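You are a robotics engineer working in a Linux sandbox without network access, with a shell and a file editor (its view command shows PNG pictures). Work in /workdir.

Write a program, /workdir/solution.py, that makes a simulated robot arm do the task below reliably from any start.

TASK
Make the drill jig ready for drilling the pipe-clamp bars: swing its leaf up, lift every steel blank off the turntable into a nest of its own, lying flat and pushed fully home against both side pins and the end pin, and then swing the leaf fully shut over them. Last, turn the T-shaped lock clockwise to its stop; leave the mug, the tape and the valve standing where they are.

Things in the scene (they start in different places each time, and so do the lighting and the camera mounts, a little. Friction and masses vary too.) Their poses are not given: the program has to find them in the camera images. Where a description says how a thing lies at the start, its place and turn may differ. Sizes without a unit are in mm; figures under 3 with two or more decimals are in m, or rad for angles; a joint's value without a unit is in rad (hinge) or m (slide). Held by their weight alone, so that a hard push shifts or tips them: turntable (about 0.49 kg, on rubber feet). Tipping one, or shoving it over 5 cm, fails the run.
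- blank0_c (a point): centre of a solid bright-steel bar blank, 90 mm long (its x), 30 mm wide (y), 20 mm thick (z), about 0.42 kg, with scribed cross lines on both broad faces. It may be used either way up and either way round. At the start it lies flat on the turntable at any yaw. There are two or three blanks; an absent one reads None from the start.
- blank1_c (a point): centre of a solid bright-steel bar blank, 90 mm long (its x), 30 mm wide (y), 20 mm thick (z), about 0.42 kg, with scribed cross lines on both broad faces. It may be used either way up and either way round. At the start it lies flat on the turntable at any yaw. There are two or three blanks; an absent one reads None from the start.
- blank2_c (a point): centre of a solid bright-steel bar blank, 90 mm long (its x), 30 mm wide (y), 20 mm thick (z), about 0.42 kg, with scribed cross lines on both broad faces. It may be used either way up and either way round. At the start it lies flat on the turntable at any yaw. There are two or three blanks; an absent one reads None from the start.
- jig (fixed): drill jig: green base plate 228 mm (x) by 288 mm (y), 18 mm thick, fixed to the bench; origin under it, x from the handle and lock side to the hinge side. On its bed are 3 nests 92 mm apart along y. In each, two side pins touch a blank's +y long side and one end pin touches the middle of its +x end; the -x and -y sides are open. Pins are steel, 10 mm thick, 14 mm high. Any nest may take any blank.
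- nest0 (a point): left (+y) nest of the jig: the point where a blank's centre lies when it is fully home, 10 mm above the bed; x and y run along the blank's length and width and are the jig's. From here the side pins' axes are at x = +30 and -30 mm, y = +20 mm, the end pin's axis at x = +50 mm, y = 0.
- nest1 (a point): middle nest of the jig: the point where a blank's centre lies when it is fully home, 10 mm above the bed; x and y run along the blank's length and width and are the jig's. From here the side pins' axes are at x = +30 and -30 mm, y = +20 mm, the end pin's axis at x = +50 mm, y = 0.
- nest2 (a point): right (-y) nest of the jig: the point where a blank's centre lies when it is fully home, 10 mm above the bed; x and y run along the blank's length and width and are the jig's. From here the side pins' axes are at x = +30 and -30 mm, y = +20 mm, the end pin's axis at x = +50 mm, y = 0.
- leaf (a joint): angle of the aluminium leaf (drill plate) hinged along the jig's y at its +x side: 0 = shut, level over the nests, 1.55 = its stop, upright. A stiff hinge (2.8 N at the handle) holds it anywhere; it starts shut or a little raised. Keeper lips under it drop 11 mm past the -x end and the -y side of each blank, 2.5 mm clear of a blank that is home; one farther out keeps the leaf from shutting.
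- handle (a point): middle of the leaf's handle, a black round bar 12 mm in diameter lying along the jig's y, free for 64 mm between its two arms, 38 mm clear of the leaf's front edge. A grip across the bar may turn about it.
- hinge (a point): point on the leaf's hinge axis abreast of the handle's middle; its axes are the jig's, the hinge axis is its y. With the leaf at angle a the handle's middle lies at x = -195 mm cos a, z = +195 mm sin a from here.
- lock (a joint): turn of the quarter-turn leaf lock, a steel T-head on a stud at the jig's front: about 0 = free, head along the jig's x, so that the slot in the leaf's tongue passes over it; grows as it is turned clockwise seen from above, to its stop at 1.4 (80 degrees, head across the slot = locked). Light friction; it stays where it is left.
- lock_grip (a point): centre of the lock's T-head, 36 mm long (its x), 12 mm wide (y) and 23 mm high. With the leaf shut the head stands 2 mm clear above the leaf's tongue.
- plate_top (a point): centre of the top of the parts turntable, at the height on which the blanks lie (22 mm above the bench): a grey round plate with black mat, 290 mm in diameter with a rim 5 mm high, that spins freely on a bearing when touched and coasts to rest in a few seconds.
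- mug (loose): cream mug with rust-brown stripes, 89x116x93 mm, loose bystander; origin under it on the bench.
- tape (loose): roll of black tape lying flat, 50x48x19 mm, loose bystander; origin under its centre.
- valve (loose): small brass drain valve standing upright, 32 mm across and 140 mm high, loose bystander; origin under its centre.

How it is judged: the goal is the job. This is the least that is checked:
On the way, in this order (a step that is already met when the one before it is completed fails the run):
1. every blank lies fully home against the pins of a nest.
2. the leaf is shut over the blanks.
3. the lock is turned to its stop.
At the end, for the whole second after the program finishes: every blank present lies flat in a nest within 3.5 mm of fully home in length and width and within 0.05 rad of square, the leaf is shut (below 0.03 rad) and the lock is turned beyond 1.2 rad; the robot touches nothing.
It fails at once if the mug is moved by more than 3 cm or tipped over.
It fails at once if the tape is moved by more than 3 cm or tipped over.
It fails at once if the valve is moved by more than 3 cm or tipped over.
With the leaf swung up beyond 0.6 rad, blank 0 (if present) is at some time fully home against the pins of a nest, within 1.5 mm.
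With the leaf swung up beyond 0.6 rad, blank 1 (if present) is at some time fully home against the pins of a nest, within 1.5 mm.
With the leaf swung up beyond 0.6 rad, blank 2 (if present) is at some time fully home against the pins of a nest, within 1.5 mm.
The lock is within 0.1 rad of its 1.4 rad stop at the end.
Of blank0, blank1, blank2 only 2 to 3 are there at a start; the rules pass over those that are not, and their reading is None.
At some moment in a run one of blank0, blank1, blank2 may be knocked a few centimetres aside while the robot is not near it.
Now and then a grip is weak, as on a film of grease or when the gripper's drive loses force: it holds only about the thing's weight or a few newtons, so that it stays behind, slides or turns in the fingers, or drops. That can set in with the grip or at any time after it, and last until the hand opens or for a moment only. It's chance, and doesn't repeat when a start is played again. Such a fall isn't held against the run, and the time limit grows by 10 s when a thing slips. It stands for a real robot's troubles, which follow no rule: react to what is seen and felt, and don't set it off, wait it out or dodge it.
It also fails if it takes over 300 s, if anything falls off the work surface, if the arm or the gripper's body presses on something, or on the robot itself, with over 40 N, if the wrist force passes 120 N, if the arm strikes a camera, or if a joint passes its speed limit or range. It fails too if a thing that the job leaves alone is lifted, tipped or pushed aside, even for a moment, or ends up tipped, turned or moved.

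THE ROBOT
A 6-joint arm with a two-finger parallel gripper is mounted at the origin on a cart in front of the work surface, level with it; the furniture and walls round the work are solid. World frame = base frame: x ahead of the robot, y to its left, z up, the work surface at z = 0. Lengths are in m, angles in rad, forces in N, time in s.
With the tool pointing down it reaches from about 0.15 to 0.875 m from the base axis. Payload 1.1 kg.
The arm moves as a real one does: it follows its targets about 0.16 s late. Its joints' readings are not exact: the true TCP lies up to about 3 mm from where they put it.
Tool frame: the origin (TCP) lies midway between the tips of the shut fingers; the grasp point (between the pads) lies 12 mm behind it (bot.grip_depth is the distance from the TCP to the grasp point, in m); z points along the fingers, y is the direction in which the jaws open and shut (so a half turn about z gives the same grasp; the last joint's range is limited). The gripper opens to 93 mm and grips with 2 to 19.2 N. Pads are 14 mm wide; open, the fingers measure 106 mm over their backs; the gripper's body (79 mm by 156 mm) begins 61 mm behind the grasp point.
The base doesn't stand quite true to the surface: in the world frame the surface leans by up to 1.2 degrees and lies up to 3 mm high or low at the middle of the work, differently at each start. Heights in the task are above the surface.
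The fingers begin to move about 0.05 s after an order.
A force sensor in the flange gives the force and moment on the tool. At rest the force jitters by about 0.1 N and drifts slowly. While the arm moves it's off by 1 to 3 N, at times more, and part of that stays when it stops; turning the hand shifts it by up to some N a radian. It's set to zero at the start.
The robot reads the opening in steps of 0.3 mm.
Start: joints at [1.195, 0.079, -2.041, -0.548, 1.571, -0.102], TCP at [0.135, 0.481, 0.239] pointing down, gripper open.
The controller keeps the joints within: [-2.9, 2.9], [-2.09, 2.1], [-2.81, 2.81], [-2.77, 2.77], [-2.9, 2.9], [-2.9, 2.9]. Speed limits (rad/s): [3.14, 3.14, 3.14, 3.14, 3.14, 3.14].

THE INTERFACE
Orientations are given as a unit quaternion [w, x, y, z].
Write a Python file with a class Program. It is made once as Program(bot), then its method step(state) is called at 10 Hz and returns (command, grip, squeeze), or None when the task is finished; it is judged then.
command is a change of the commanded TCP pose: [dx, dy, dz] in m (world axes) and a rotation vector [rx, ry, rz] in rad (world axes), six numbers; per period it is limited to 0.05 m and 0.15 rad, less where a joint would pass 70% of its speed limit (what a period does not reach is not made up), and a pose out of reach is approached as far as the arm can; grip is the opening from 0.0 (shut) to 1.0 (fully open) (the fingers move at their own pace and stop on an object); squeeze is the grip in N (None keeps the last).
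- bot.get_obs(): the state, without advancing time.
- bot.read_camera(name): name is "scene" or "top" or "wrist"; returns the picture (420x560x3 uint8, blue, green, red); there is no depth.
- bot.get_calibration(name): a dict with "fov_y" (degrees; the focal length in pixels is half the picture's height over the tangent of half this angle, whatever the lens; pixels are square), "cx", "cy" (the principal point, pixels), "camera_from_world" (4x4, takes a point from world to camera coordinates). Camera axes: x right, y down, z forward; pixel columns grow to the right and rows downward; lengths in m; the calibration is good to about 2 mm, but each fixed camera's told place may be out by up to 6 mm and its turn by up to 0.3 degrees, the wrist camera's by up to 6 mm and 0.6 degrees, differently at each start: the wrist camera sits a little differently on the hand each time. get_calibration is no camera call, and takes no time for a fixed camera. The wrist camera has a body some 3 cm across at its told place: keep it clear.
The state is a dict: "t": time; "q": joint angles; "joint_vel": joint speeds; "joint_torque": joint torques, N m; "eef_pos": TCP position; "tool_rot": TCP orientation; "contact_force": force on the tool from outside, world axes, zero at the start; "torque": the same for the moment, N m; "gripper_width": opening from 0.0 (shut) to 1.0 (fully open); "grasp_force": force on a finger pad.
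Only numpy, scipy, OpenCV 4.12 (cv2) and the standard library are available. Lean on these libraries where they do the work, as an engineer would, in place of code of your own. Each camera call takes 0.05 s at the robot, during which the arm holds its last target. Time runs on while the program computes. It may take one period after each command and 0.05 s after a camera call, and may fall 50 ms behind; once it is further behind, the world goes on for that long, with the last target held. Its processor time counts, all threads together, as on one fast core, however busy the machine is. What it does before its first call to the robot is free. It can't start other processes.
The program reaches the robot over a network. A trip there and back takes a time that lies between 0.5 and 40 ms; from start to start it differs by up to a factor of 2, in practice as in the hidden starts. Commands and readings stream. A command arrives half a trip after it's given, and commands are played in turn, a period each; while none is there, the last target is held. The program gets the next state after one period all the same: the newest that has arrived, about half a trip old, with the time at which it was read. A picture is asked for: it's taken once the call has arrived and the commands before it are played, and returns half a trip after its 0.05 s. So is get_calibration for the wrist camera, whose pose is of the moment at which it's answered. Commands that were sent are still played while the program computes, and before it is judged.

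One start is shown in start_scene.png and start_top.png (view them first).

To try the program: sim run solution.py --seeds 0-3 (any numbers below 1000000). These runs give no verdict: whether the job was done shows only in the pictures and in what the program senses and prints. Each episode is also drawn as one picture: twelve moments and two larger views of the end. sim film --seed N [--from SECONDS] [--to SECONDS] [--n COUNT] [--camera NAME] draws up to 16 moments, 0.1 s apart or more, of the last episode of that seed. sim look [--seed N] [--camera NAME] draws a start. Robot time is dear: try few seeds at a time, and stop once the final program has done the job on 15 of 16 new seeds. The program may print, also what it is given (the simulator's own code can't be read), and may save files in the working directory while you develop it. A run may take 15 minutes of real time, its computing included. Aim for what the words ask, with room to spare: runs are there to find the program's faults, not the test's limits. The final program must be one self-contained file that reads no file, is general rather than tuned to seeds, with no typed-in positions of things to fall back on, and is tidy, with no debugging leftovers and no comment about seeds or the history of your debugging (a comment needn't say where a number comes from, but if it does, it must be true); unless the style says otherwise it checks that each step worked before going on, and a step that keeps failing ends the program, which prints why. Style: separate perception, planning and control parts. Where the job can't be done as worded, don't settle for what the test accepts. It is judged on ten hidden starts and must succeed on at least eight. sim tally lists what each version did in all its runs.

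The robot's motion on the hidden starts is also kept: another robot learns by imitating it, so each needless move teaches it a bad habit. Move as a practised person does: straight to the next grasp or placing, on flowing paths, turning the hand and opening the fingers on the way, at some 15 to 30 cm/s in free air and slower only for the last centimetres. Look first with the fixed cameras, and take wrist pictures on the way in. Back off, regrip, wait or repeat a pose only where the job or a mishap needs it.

View /workdir/start_scene.png

View /workdir/start_top.png

```bash
cd /workdir; ls -la; sim --help; sim run --help; sim look --help; sim film --help; nproc; python3 -c "import sys,scipy,cv2;print(sys.version,scipy.__version__,cv2.__version__)"
```

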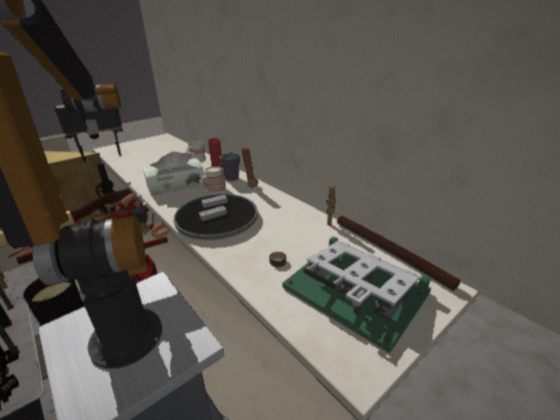

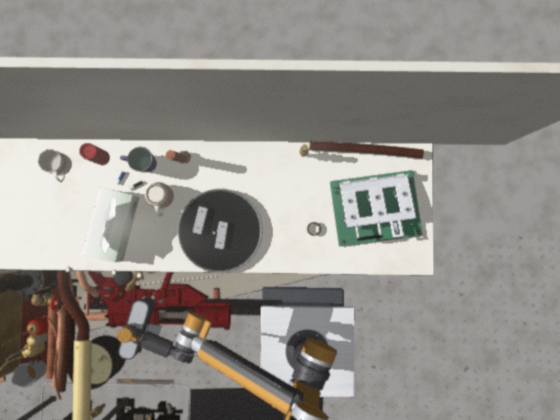

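```text
total 672
drwxr-xr-x  3 agent agent   4096 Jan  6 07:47 .
drwxr-xr-x 23 root  root    4096 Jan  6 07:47 ..
drwxr-xr-x  2 agent agent   4096 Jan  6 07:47 pics
-rw-r--r--  1 agent agent 337526 Jan  1  1970 start_scene.png
-rw-r--r--  1 agent agent 334353 Jan  1  1970 start_top.png
usage: sim [-h] {run,look,film,tally} ...

positional arguments:
  {run,look,film,tally}

options:
  -h, --help            show this help message and exit
usage: sim run [-h] [--seeds SEEDS] [--film] program

positional arguments:
  program

options:
  -h, --help     show this help message and exit
  --seeds SEEDS
  --film
usage: sim look [-h] [--seed SEED] [--camera CAMERA]

options:
  -h, --help       show this help message and exit
  --seed SEED
  --camera CAMERA
usage: sim film [-h] [--seed SEED] [--from START] [--to STOP] [--n N]
                [--camera CAMERA]

options:
  -h, --help       show this help message and exit
  --seed SEED
  --from START
  --to STOP
  --n N
  --camera CAMERA
4
3.13.15 (main, Aug  5 2026, 12:25:43) [GCC 15.3.0] 1.16.1 4.12.0
```

```bash
cd /workdir; for s in 0 1 2 3 4 5; do for c in top scene wrist; do sim look --seed $s --camera $c; done; done; ls -la pics; sim tally
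```

```text
picture: /workdir/pics/look_1.png
picture: /workdir/pics/look_2.png
picture: /workdir/pics/look_3.png
picture: /workdir/pics/look_4.png
picture: /workdir/pics/look_5.png
picture: /workdir/pics/look_6.png
picture: /workdir/pics/look_7.png
picture: /workdir/pics/look_8.png
picture: /workdir/pics/look_9.png
picture: /workdir/pics/look_10.png
picture: /workdir/pics/look_11.png
picture: /workdir/pics/look_12.png
picture: /workdir/pics/look_13.png
picture: /workdir/pics/look_14.png
picture: /workdir/pics/look_15.png
picture: /workdir/pics/look_16.png
picture: /workdir/pics/look_17.png
picture: /workdir/pics/look_18.png
total 6400
drwxr-xr-x 2 agent agent   4096 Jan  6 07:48 .
drwxr-xr-x 3 agent agent   4096 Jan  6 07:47 ..
-rw-r--r-- 1 agent agent 340324 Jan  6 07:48 look_1.png
-rw-r--r-- 1 agent agent 339324 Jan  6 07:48 look_10.png
-rw-r--r-- 1 agent agent 339470 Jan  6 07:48 look_11.png
-rw-r--r-- 1 agent agent 408087 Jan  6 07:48 look_12.png
-rw-r--r-- 1 agent agent 336782 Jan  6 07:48 look_13.png
-rw-r--r-- 1 agent agent 338620 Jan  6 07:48 look_14.png
-rw-r--r-- 1 agent agent 409025 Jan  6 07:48 look_15.png
-rw-r--r-- 1 agent agent 338783 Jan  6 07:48 look_16.png
-rw-r--r-- 1 agent agent 339799 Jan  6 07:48 look_17.png
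-rw-r--r-- 1 agent agent 421089 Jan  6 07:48 look_18.png
-rw-r--r-- 1 agent agent 334893 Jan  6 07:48 look_2.png
-rw-r--r-- 1 agent agent 404297 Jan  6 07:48 look_3.png
-rw-r--r-- 1 agent agent 341877 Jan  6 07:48 look_4.png
-rw-r--r-- 1 agent agent 334448 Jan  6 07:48 look_5.png
-rw-r--r-- 1 agent agent 404363 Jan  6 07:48 look_6.png
-rw-r--r-- 1 agent agent 340842 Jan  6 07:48 look_7.png
-rw-r--r-- 1 agent agent 338434 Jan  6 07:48 look_8.png
-rw-r--r-- 1 agent agent 409208 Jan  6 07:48 look_9.png
no runs yet
```

```bash
cd /workdir; cat > mont.py <<'E'
import sys,cv2,numpy as np
def mont(ims,cols,out):
    h=max(i.shape[0] for i in ims);w=max(i.shape[1] for i in ims)
    rows=(len(ims)+cols-1)//cols
    M=np.zeros((rows*h,cols*w,3),np.uint8)
    for k,i in enumerate(ims): M[k//cols*h:k//cols*h+i.shape[0],k%cols*w:k%cols*w+i.shape[1]]=i
    cv2.imwrite(out,M)
if __name__=='__main__':
    mont([cv2.imread(f) for f in sys.argv[3:]],int(sys.argv[2]),sys.argv[1])
E
python3 mont.py m1.png 3 pics/look_{1,4,7,10,13,16}.png;python3 mont.py m2.png 3 pics/look_{2,5,8,11,14,17}.png;python3 mont.py m3.png 3 pics/look_{3,6,9,12,15,18}.png
```

View /workdir/m1.png

View /workdir/m2.png

View /workdir/m3.png

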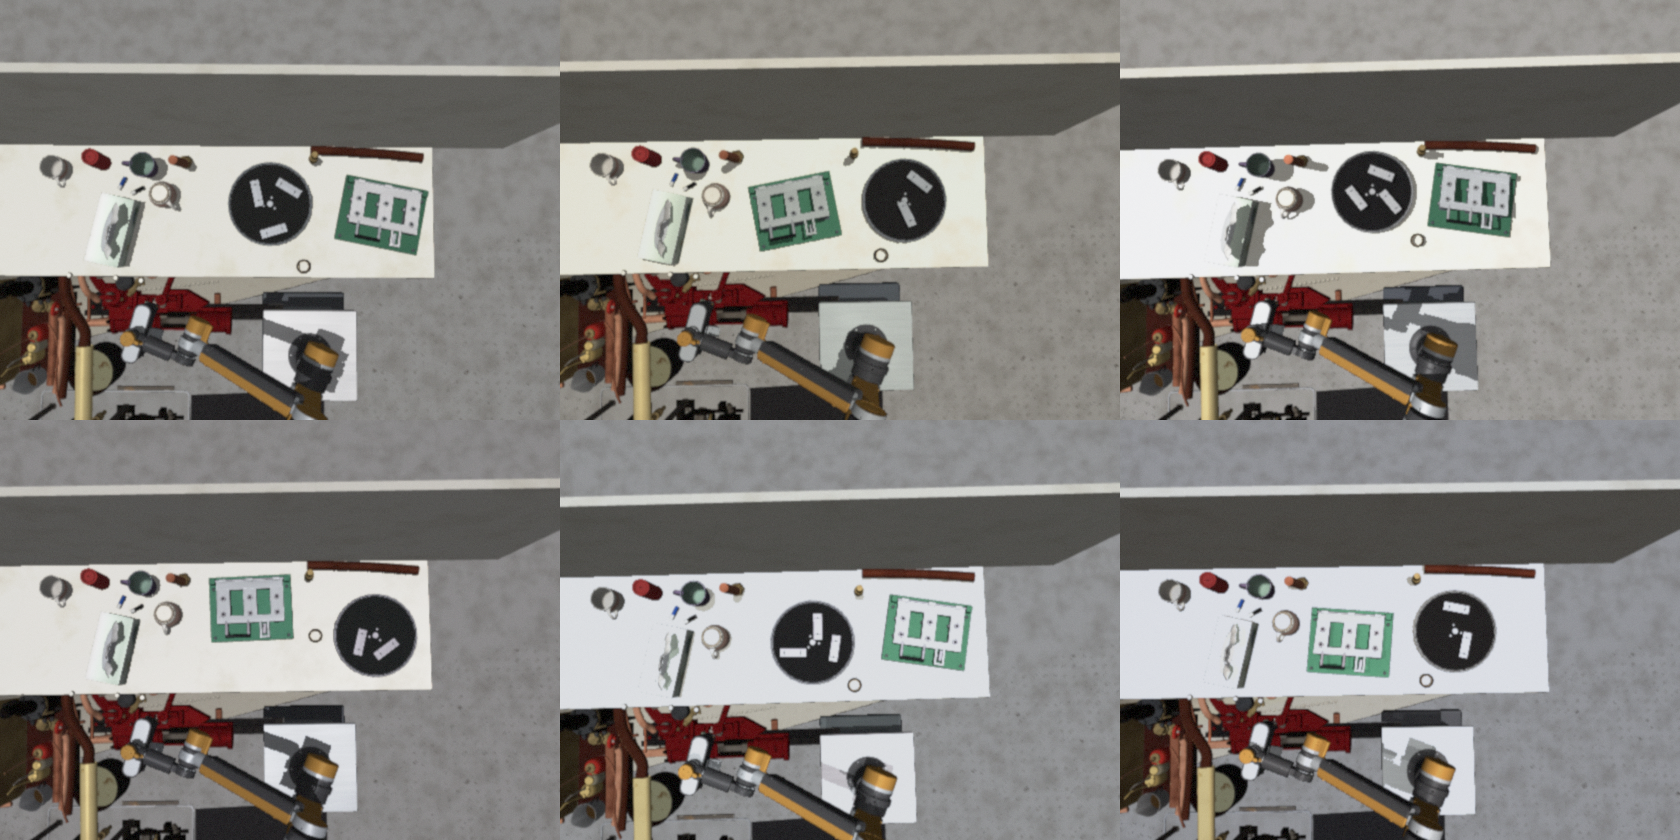

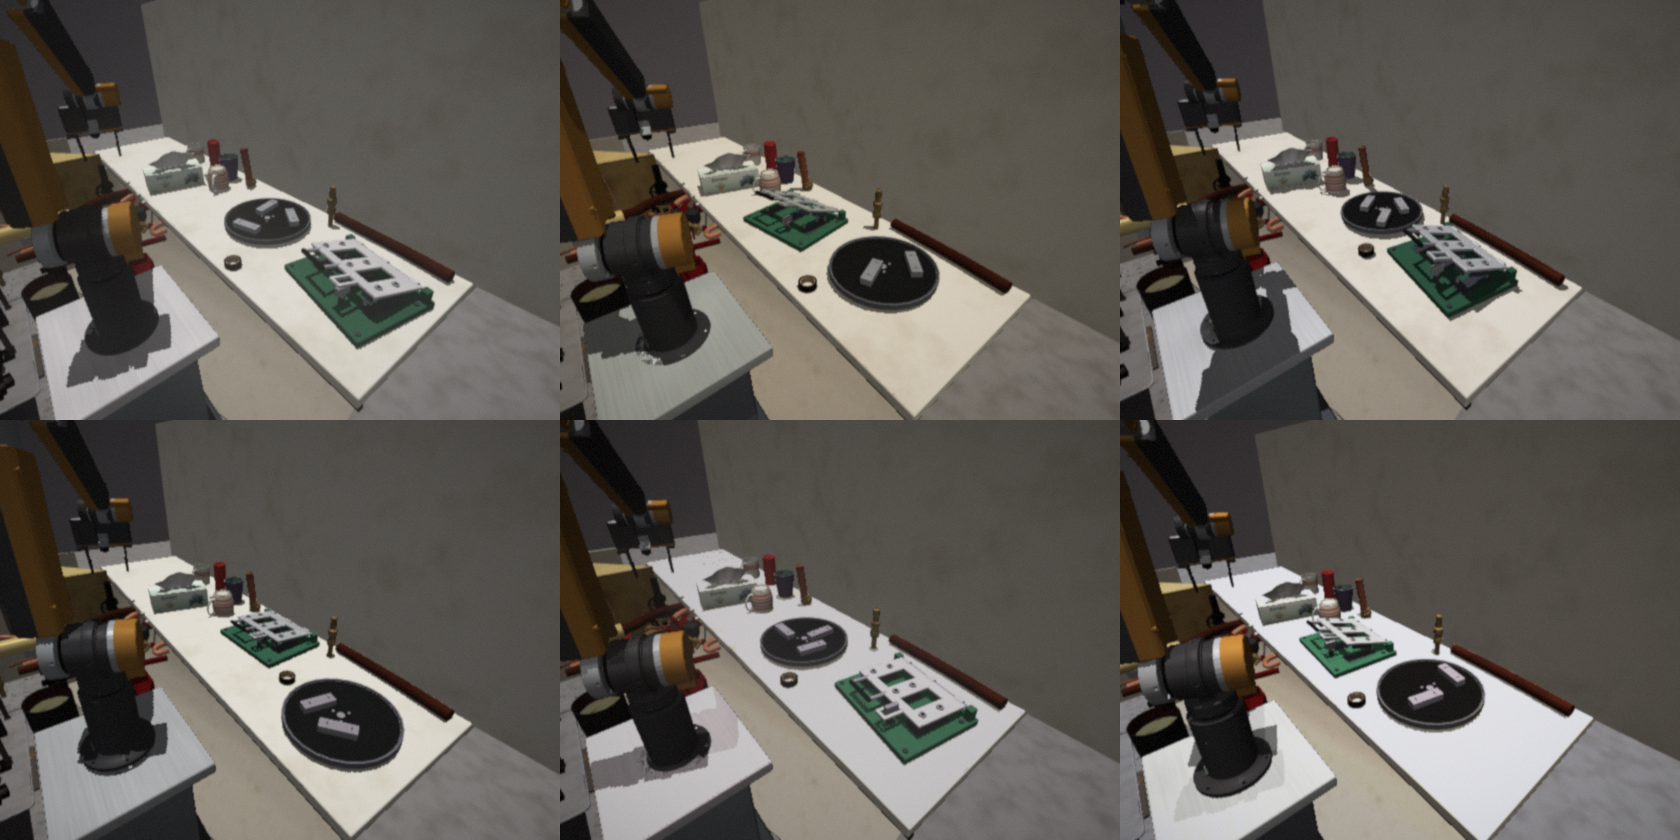

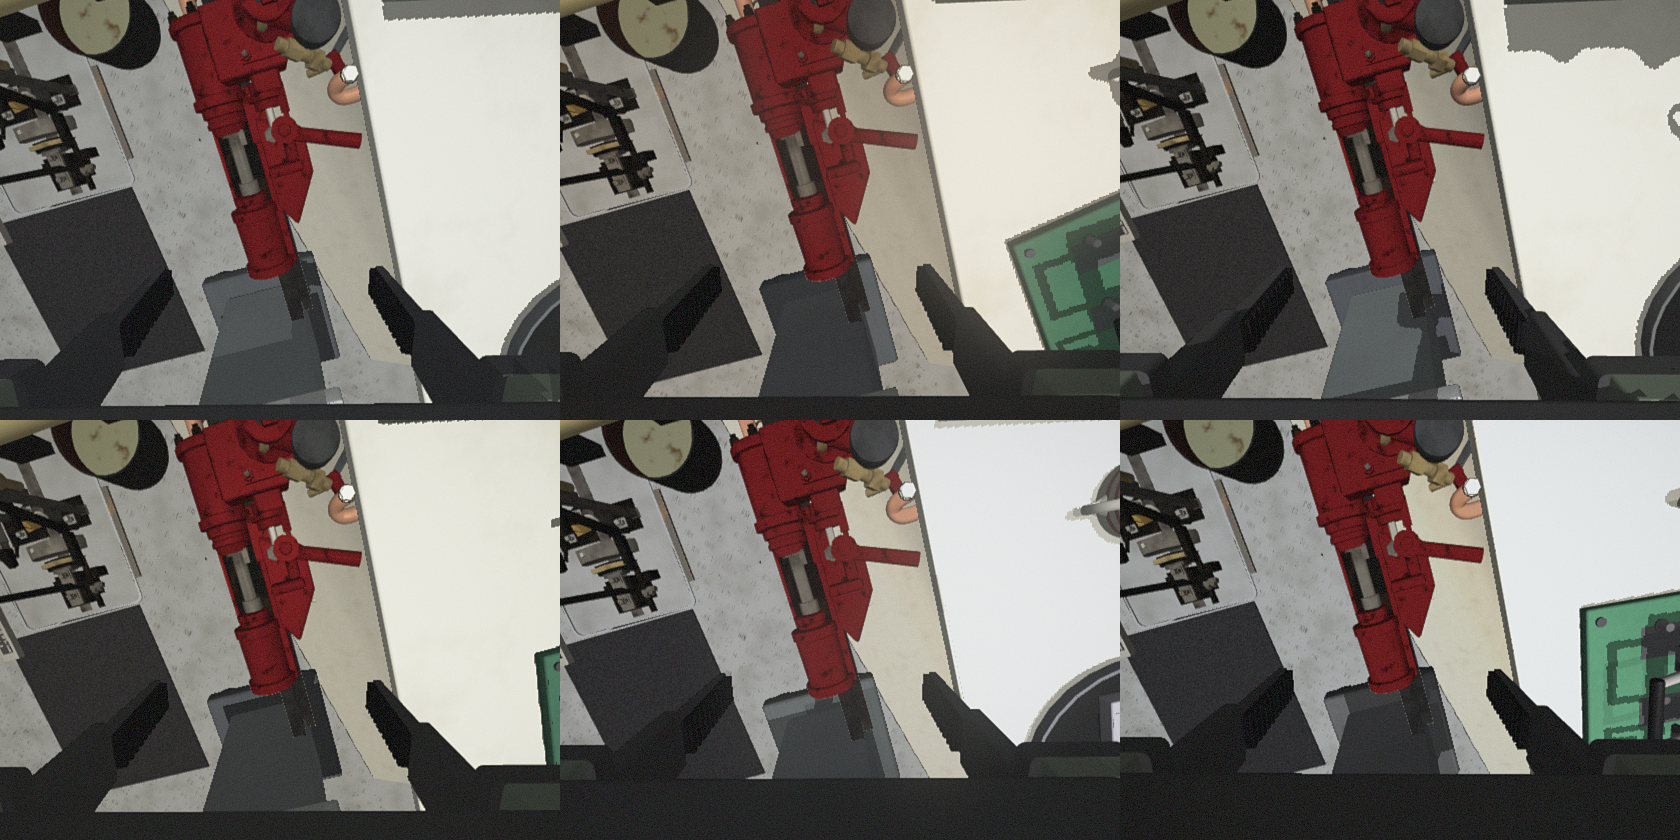

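```bash
cd /workdir; mkdir -p data; cat > p0.py <<'E'
import numpy as np,cv2,pickle,time,os
np.set_printoptions(precision=4,suppress=True)
class Program:
    def __init__(s,bot):
        s.bot=bot
        o=bot.get_obs();print(o);print([a for a in dir(bot) if a[0]!='_'],bot.grip_depth)
        d={'obs':o}
        for c in('top','scene','wrist'):
            d[c]=(bot.read_camera(c),bot.get_calibration(c));print(c,d[c][1])
        n=len([f for f in os.listdir('data') if f.startswith('start')])
        pickle.dump(d,open(f'data/start{n}.pkl','wb'))
    def step(s,st): return None
E
sim run p0.py --seeds 0; ls data
```

```text
seed 0: ran (1.52 s)
  peaks (forces smoothed over 0.04 s; joint_speed as a share of its limit): {'wrist_N': 0.03, 'joint_speed': 0.0}
  printed:
    {'t': 0.0, 'q': array([ 1.1947,  0.0789, -2.0417, -0.5476,  1.5708, -0.1023]), 'joint_vel': array([ 0.0005, -0.0042, -0.0008, -0.0016, -0.001 ,  0.0001]), 'joint_torque': array([ -0.0183, -12.4979,   8.4617,  -1.6544,  -0.0091,   0.0013]), 'eef_pos': array([0.135 , 0.4808, 0.2378]), 'tool_rot': array([ 0.0005,  0.797 ,  0.604 , -0.0009]), 'contact_force': array([0., 0., 0.]), 'torque': array([-0.    , -0.0005,  0.0003]), 'grasp_force': 0.0, 'gripper_width': 1.0011168384879725}
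    ['PlanningError', 'get_calibration', 'get_obs', 'grip_depth', 'read_camera'] 0.0115
    top {'fov_y': 45.27625980604695, 'cx': 279.62868988788097, 'cy': 206.21222719260564, 'camera_from_world': array([[ 0.0027, -0.9999, -0.0097,  0.1044],
           [-0.9969, -0.0019, -0.079 ,  0.5095],
           [ 0.079 ,  0.0099, -0.9968,  1.7174],
           [ 0.    ,  0.    ,  0.    ,  1.    ]])}
    scene {'fov_y': 66.93108625995735, 'cx': 269.5565604902415, 'cy': 210.1734898467335, 'camera_from_world': array([[ 0.777 , -0.6285, -0.0366, -0.3216],
           [-0.3157, -0.3386, -0.8864,  0.2598],
           [ 0.5447,  0.7003, -0.4615,  0.7031],
           [ 0.    ,  0.    ,  0.    ,  1.    ]])}
    wrist {'fov_y': 66.44670373183862, 'cx': 280.5295111541697, 'cy': 214.2328261549839, 'camera_from_world': array([[ 0.9627, -0.2704, -0.0003, -0.0076],
           [-0.2616, -0.9316,  0.2524,  0.4499],
           [-0.0685, -0.243 , -0.9676,  0.5104],
           [ 0.    ,  0.    ,  0.    ,  1.    ]])}
1 run
start0.pkl
```

```bash
cd /workdir; cat > a.py <<'E'
import pickle,numpy as np,cv2
from scipy.spatial.transform import Rotation as R
np.set_printoptions(precision=4,suppress=True)
d=pickle.load(open('data/start0.pkl','rb'));o=d['obs']
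T=np.eye(4);T[:3,:3]=R.from_quat(o['tool_rot'],scalar_first=True).as_matrix();T[:3,3]=o['eef_pos']
print(T);print(np.linalg.inv(T)@np.linalg.inv(d['wrist'][1]['camera_from_world']))
for c in('top','scene'):print(np.linalg.inv(d[c][1]['camera_from_world']))
im,c=d['top'];f=210/np.tan(np.radians(c['fov_y']/2));W=np.linalg.inv(c['camera_from_world'])
for u,v in[(300,145),(300,276),(433,200),(382,213),(270,203),(314,158),(160,195)]:
    r=W[:3,:3]@[(u-c['cx'])/f,(v-c['cy'])/f,1];print(u,v,W[:3,3]-r*W[2,3]/r[2])
cv2.imwrite('m1.png',np.vstack([cv2.resize(im[135:285,210:450],None,fx=5,fy=5,interpolation=cv2.INTER_CUBIC),cv2.resize(d['scene'][0][180:360,210:450],None,fx=5,fy=5,interpolation=cv2.INTER_CUBIC)]))
E
python3 a.py
```

View /workdir/m1.png

```text
[[ 0.2704  0.9628 -0.0008  0.135 ]
 [ 0.9628 -0.2704 -0.002   0.4808]
 [-0.0021 -0.0002 -1.      0.2378]
 [ 0.      0.      0.      1.    ]]
[[-0.     -0.9681 -0.2504  0.0644]
 [ 1.     -0.     -0.0001  0.0078]
 [ 0.0001 -0.2504  0.9681 -0.1427]
 [ 0.      0.      0.      1.    ]]
[[ 0.0027 -0.9969  0.079   0.372 ]
 [-0.9999 -0.0019  0.0099  0.0883]
 [-0.0097 -0.079  -0.9968  1.7532]
 [ 0.      0.      0.      1.    ]]
[[ 0.777  -0.3157  0.5447 -0.0511]
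 [-0.6285 -0.3386  0.7003 -0.6065]
 [-0.0366 -0.8864 -0.4615  0.5429]
 [ 0.      0.      0.      1.    ]]
300 145 [0.7275 0.0345 0.    ]
300 276 [0.2693 0.0347 0.    ]
433 200 [ 0.5337 -0.4289  0.    ]
382 213 [ 0.4879 -0.2508  0.    ]
270 203 [0.5221 0.1394 0.    ]
314 158 [ 0.6813 -0.0147  0.    ]
160 195 [0.5496 0.5254 0.    ]
```

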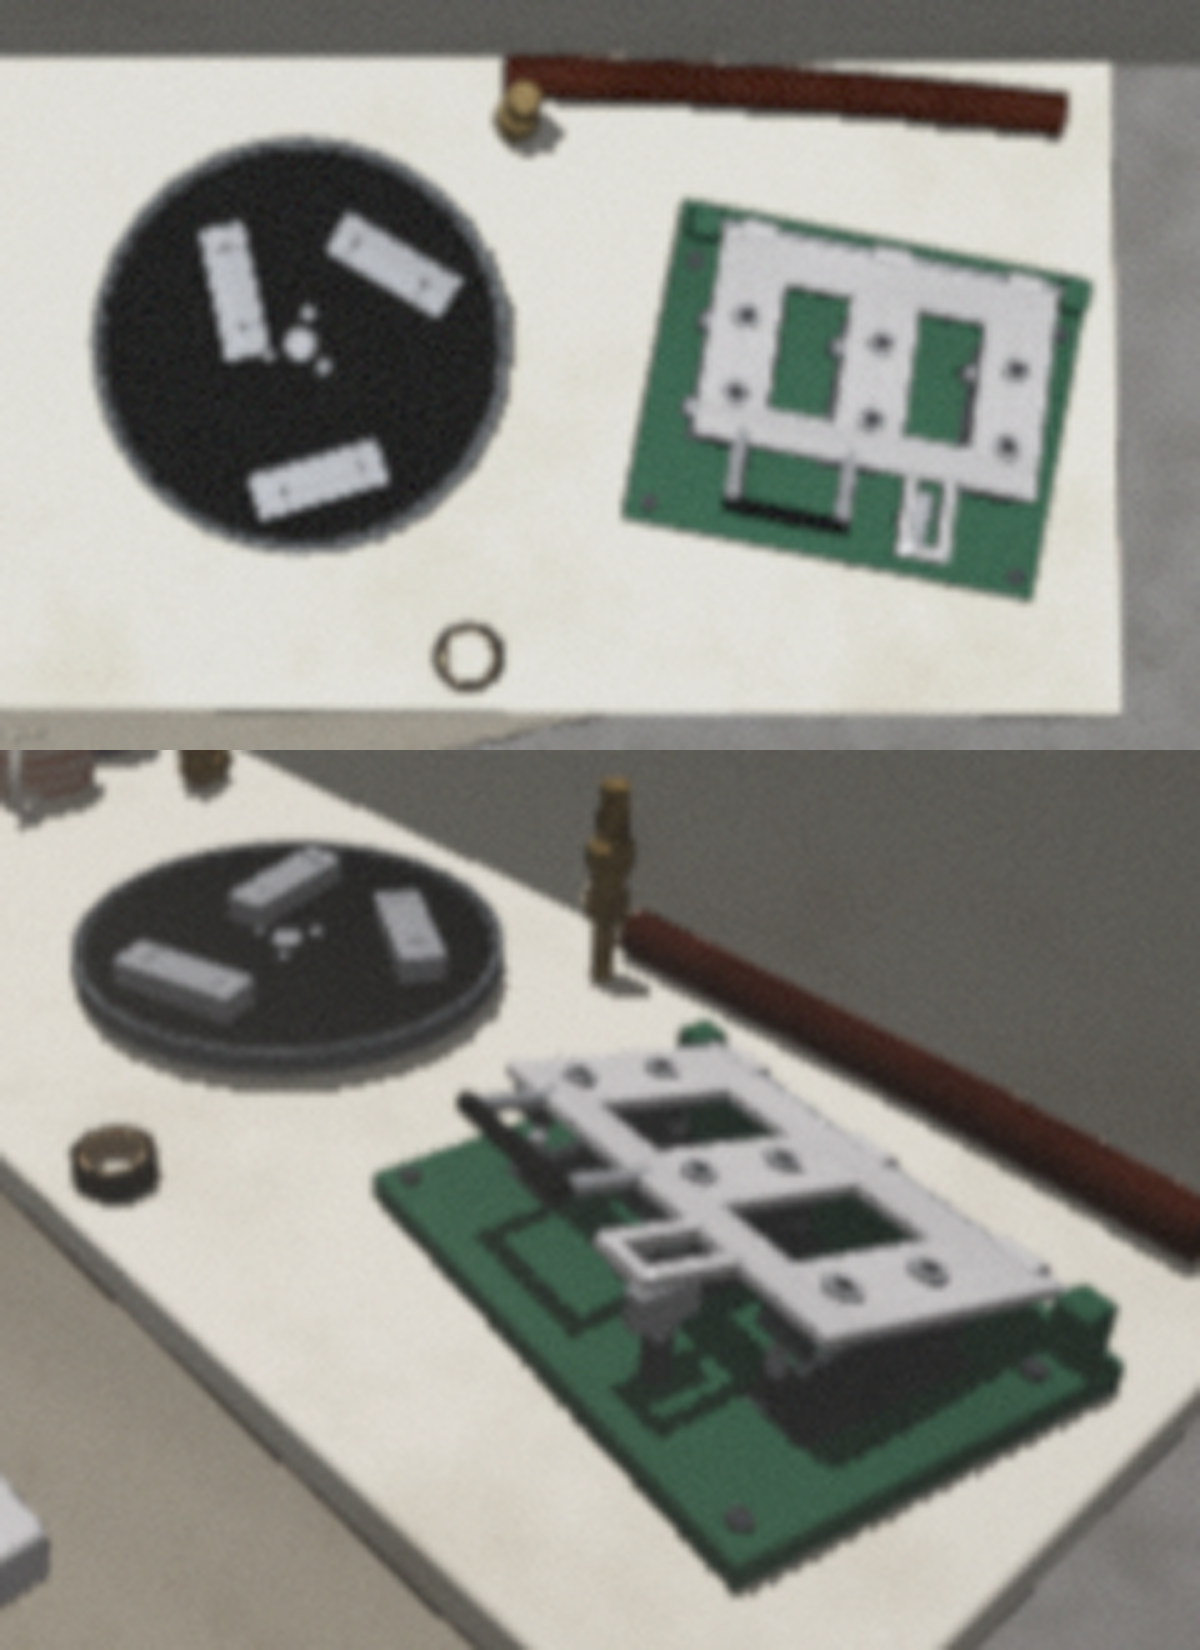

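```bash
cd /workdir; cat > fw.txt <<'E'
import numpy as np,cv2,pickle,time,os
from scipy.spatial.transform import Rotation as R
np.set_printoptions(precision=4,suppress=True)
def ori(yaw,tilt=0): return R.from_euler('z',yaw)*R.from_euler('y',-tilt)*R.from_euler('x',np.pi)
class Base:
    def __init__(s,bot):
        s.bot=bot;s.st=bot.get_obs();s.p=s.st['eef_pos'].copy();s.r=R.from_quat(s.st['tool_rot'],scalar_first=True)
        s.g=1.;s.sq=19.;s.log=[];s.pics=[];s.gen=s.main()
    def snap(s,c='wrist',tag=''):
        s.pics.append(dict(cam=c,tag=tag,im=s.bot.read_camera(c),cal=s.bot.get_calibration(c),st=s.bot.get_obs()))
    def cmd(s,p,r):
        d=np.r_[p-s.p,(r*s.r.inv()).as_rotvec()];s.p=np.array(p,float);s.r=r
        return d,s.g,s.sq
    def wait(s,n):
        for _ in range(n): yield s.cmd(s.p,s.r)
    def go(s,p,r,v=.2,w=.7):
        p=np.array(p,float);p0=s.p.copy();r0=s.r;dr=(r*r0.inv()).as_rotvec()
        n=int(np.ceil(max(np.linalg.norm(p-p0)/v,np.linalg.norm(dr)/w,.2)*15))
        for i in range(1,n+1):
            u=i/n;u=u*u*(3-2*u)
            yield s.cmd(p0+(p-p0)*u,R.from_rotvec(dr*u)*r0)
    def step(s,st):
        s.st=st;s.log.append(dict(st,pc=s.p.copy(),rc=s.r.as_quat(scalar_first=True),g=s.g))
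        try: return next(s.gen)
        except StopIteration:
            pickle.dump((s.log,s.pics),open('data/%s.pkl'%s.name,'wb'));return None
E
cat fw.txt > p1.py; cat >> p1.py <<'E'
class Program(Base):
    name='survey0'
    def main(s):
        for c in('top','scene','wrist'): s.snap(c,'start')
        J=np.array([.49,-.245,0]);ps=-.19;Rz=R.from_euler('z',ps)
        yield from s.go([.40,.25,.24],ori(.5))
        for p,y,t in[((.5,.14,.2),0,.25),((.47,.14,.12),.9,.25),((.47,.14,.12),-.9,0)]:
            yield from s.go(p,ori(y,t));yield from s.wait(6);s.snap()
        yield from s.go([.45,0,.2],ori(0,.2))
        for p,y,t in[((0,0,.22),0,.25),((-.03,0,.15),0,.25),((-.08,.05,.15),0,0),((-.12,0,.13),0,.8),((-.03,.1,.16),-1.2,.7),((-.03,0,.2),0,0),((-.03,-.1,.16),1.2,.7),((0,0,.2),1.6,.0),((-.09,-.04,.14),0,.3)]:
            yield from s.go(J+Rz.apply(p),ori(ps+y,t));yield from s.wait(6);s.snap()
        for g in(.75,.5,.3,0):
            s.g=g;yield from s.wait(10);s.snap()
E
sim run p1.py --seeds 0; cat > show.py <<'E'
import pickle,sys,cv2
from mont import mont
log,pics=pickle.load(open('data/%s.pkl'%sys.argv[1],'rb'))
idx=eval(sys.argv[2]) if len(sys.argv)>2 else range(len(pics))
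ims=[]
for i in idx:
    im=pics[i]['im'].copy();cv2.putText(im,'%d %s %.1f'%(i,pics[i]['tag'],pics[i]['st']['t']),(5,410),0,.6,(0,255,255),1);ims.append(im)
mont(ims,int(sys.argv[3]) if len(sys.argv)>3 else 3,'m1.png')
E
python3 show.py survey0 "range(3,18)"
```

View /workdir/m1.png

```text
seed 0: ran (44.63 s)
  peaks (forces smoothed over 0.04 s; joint_speed as a share of its limit): {'wrist_N': 0.62, 'joint_speed': 0.44}
seed 0 drawn, picture: /workdir/pics/film_2_0.png
1 run
```

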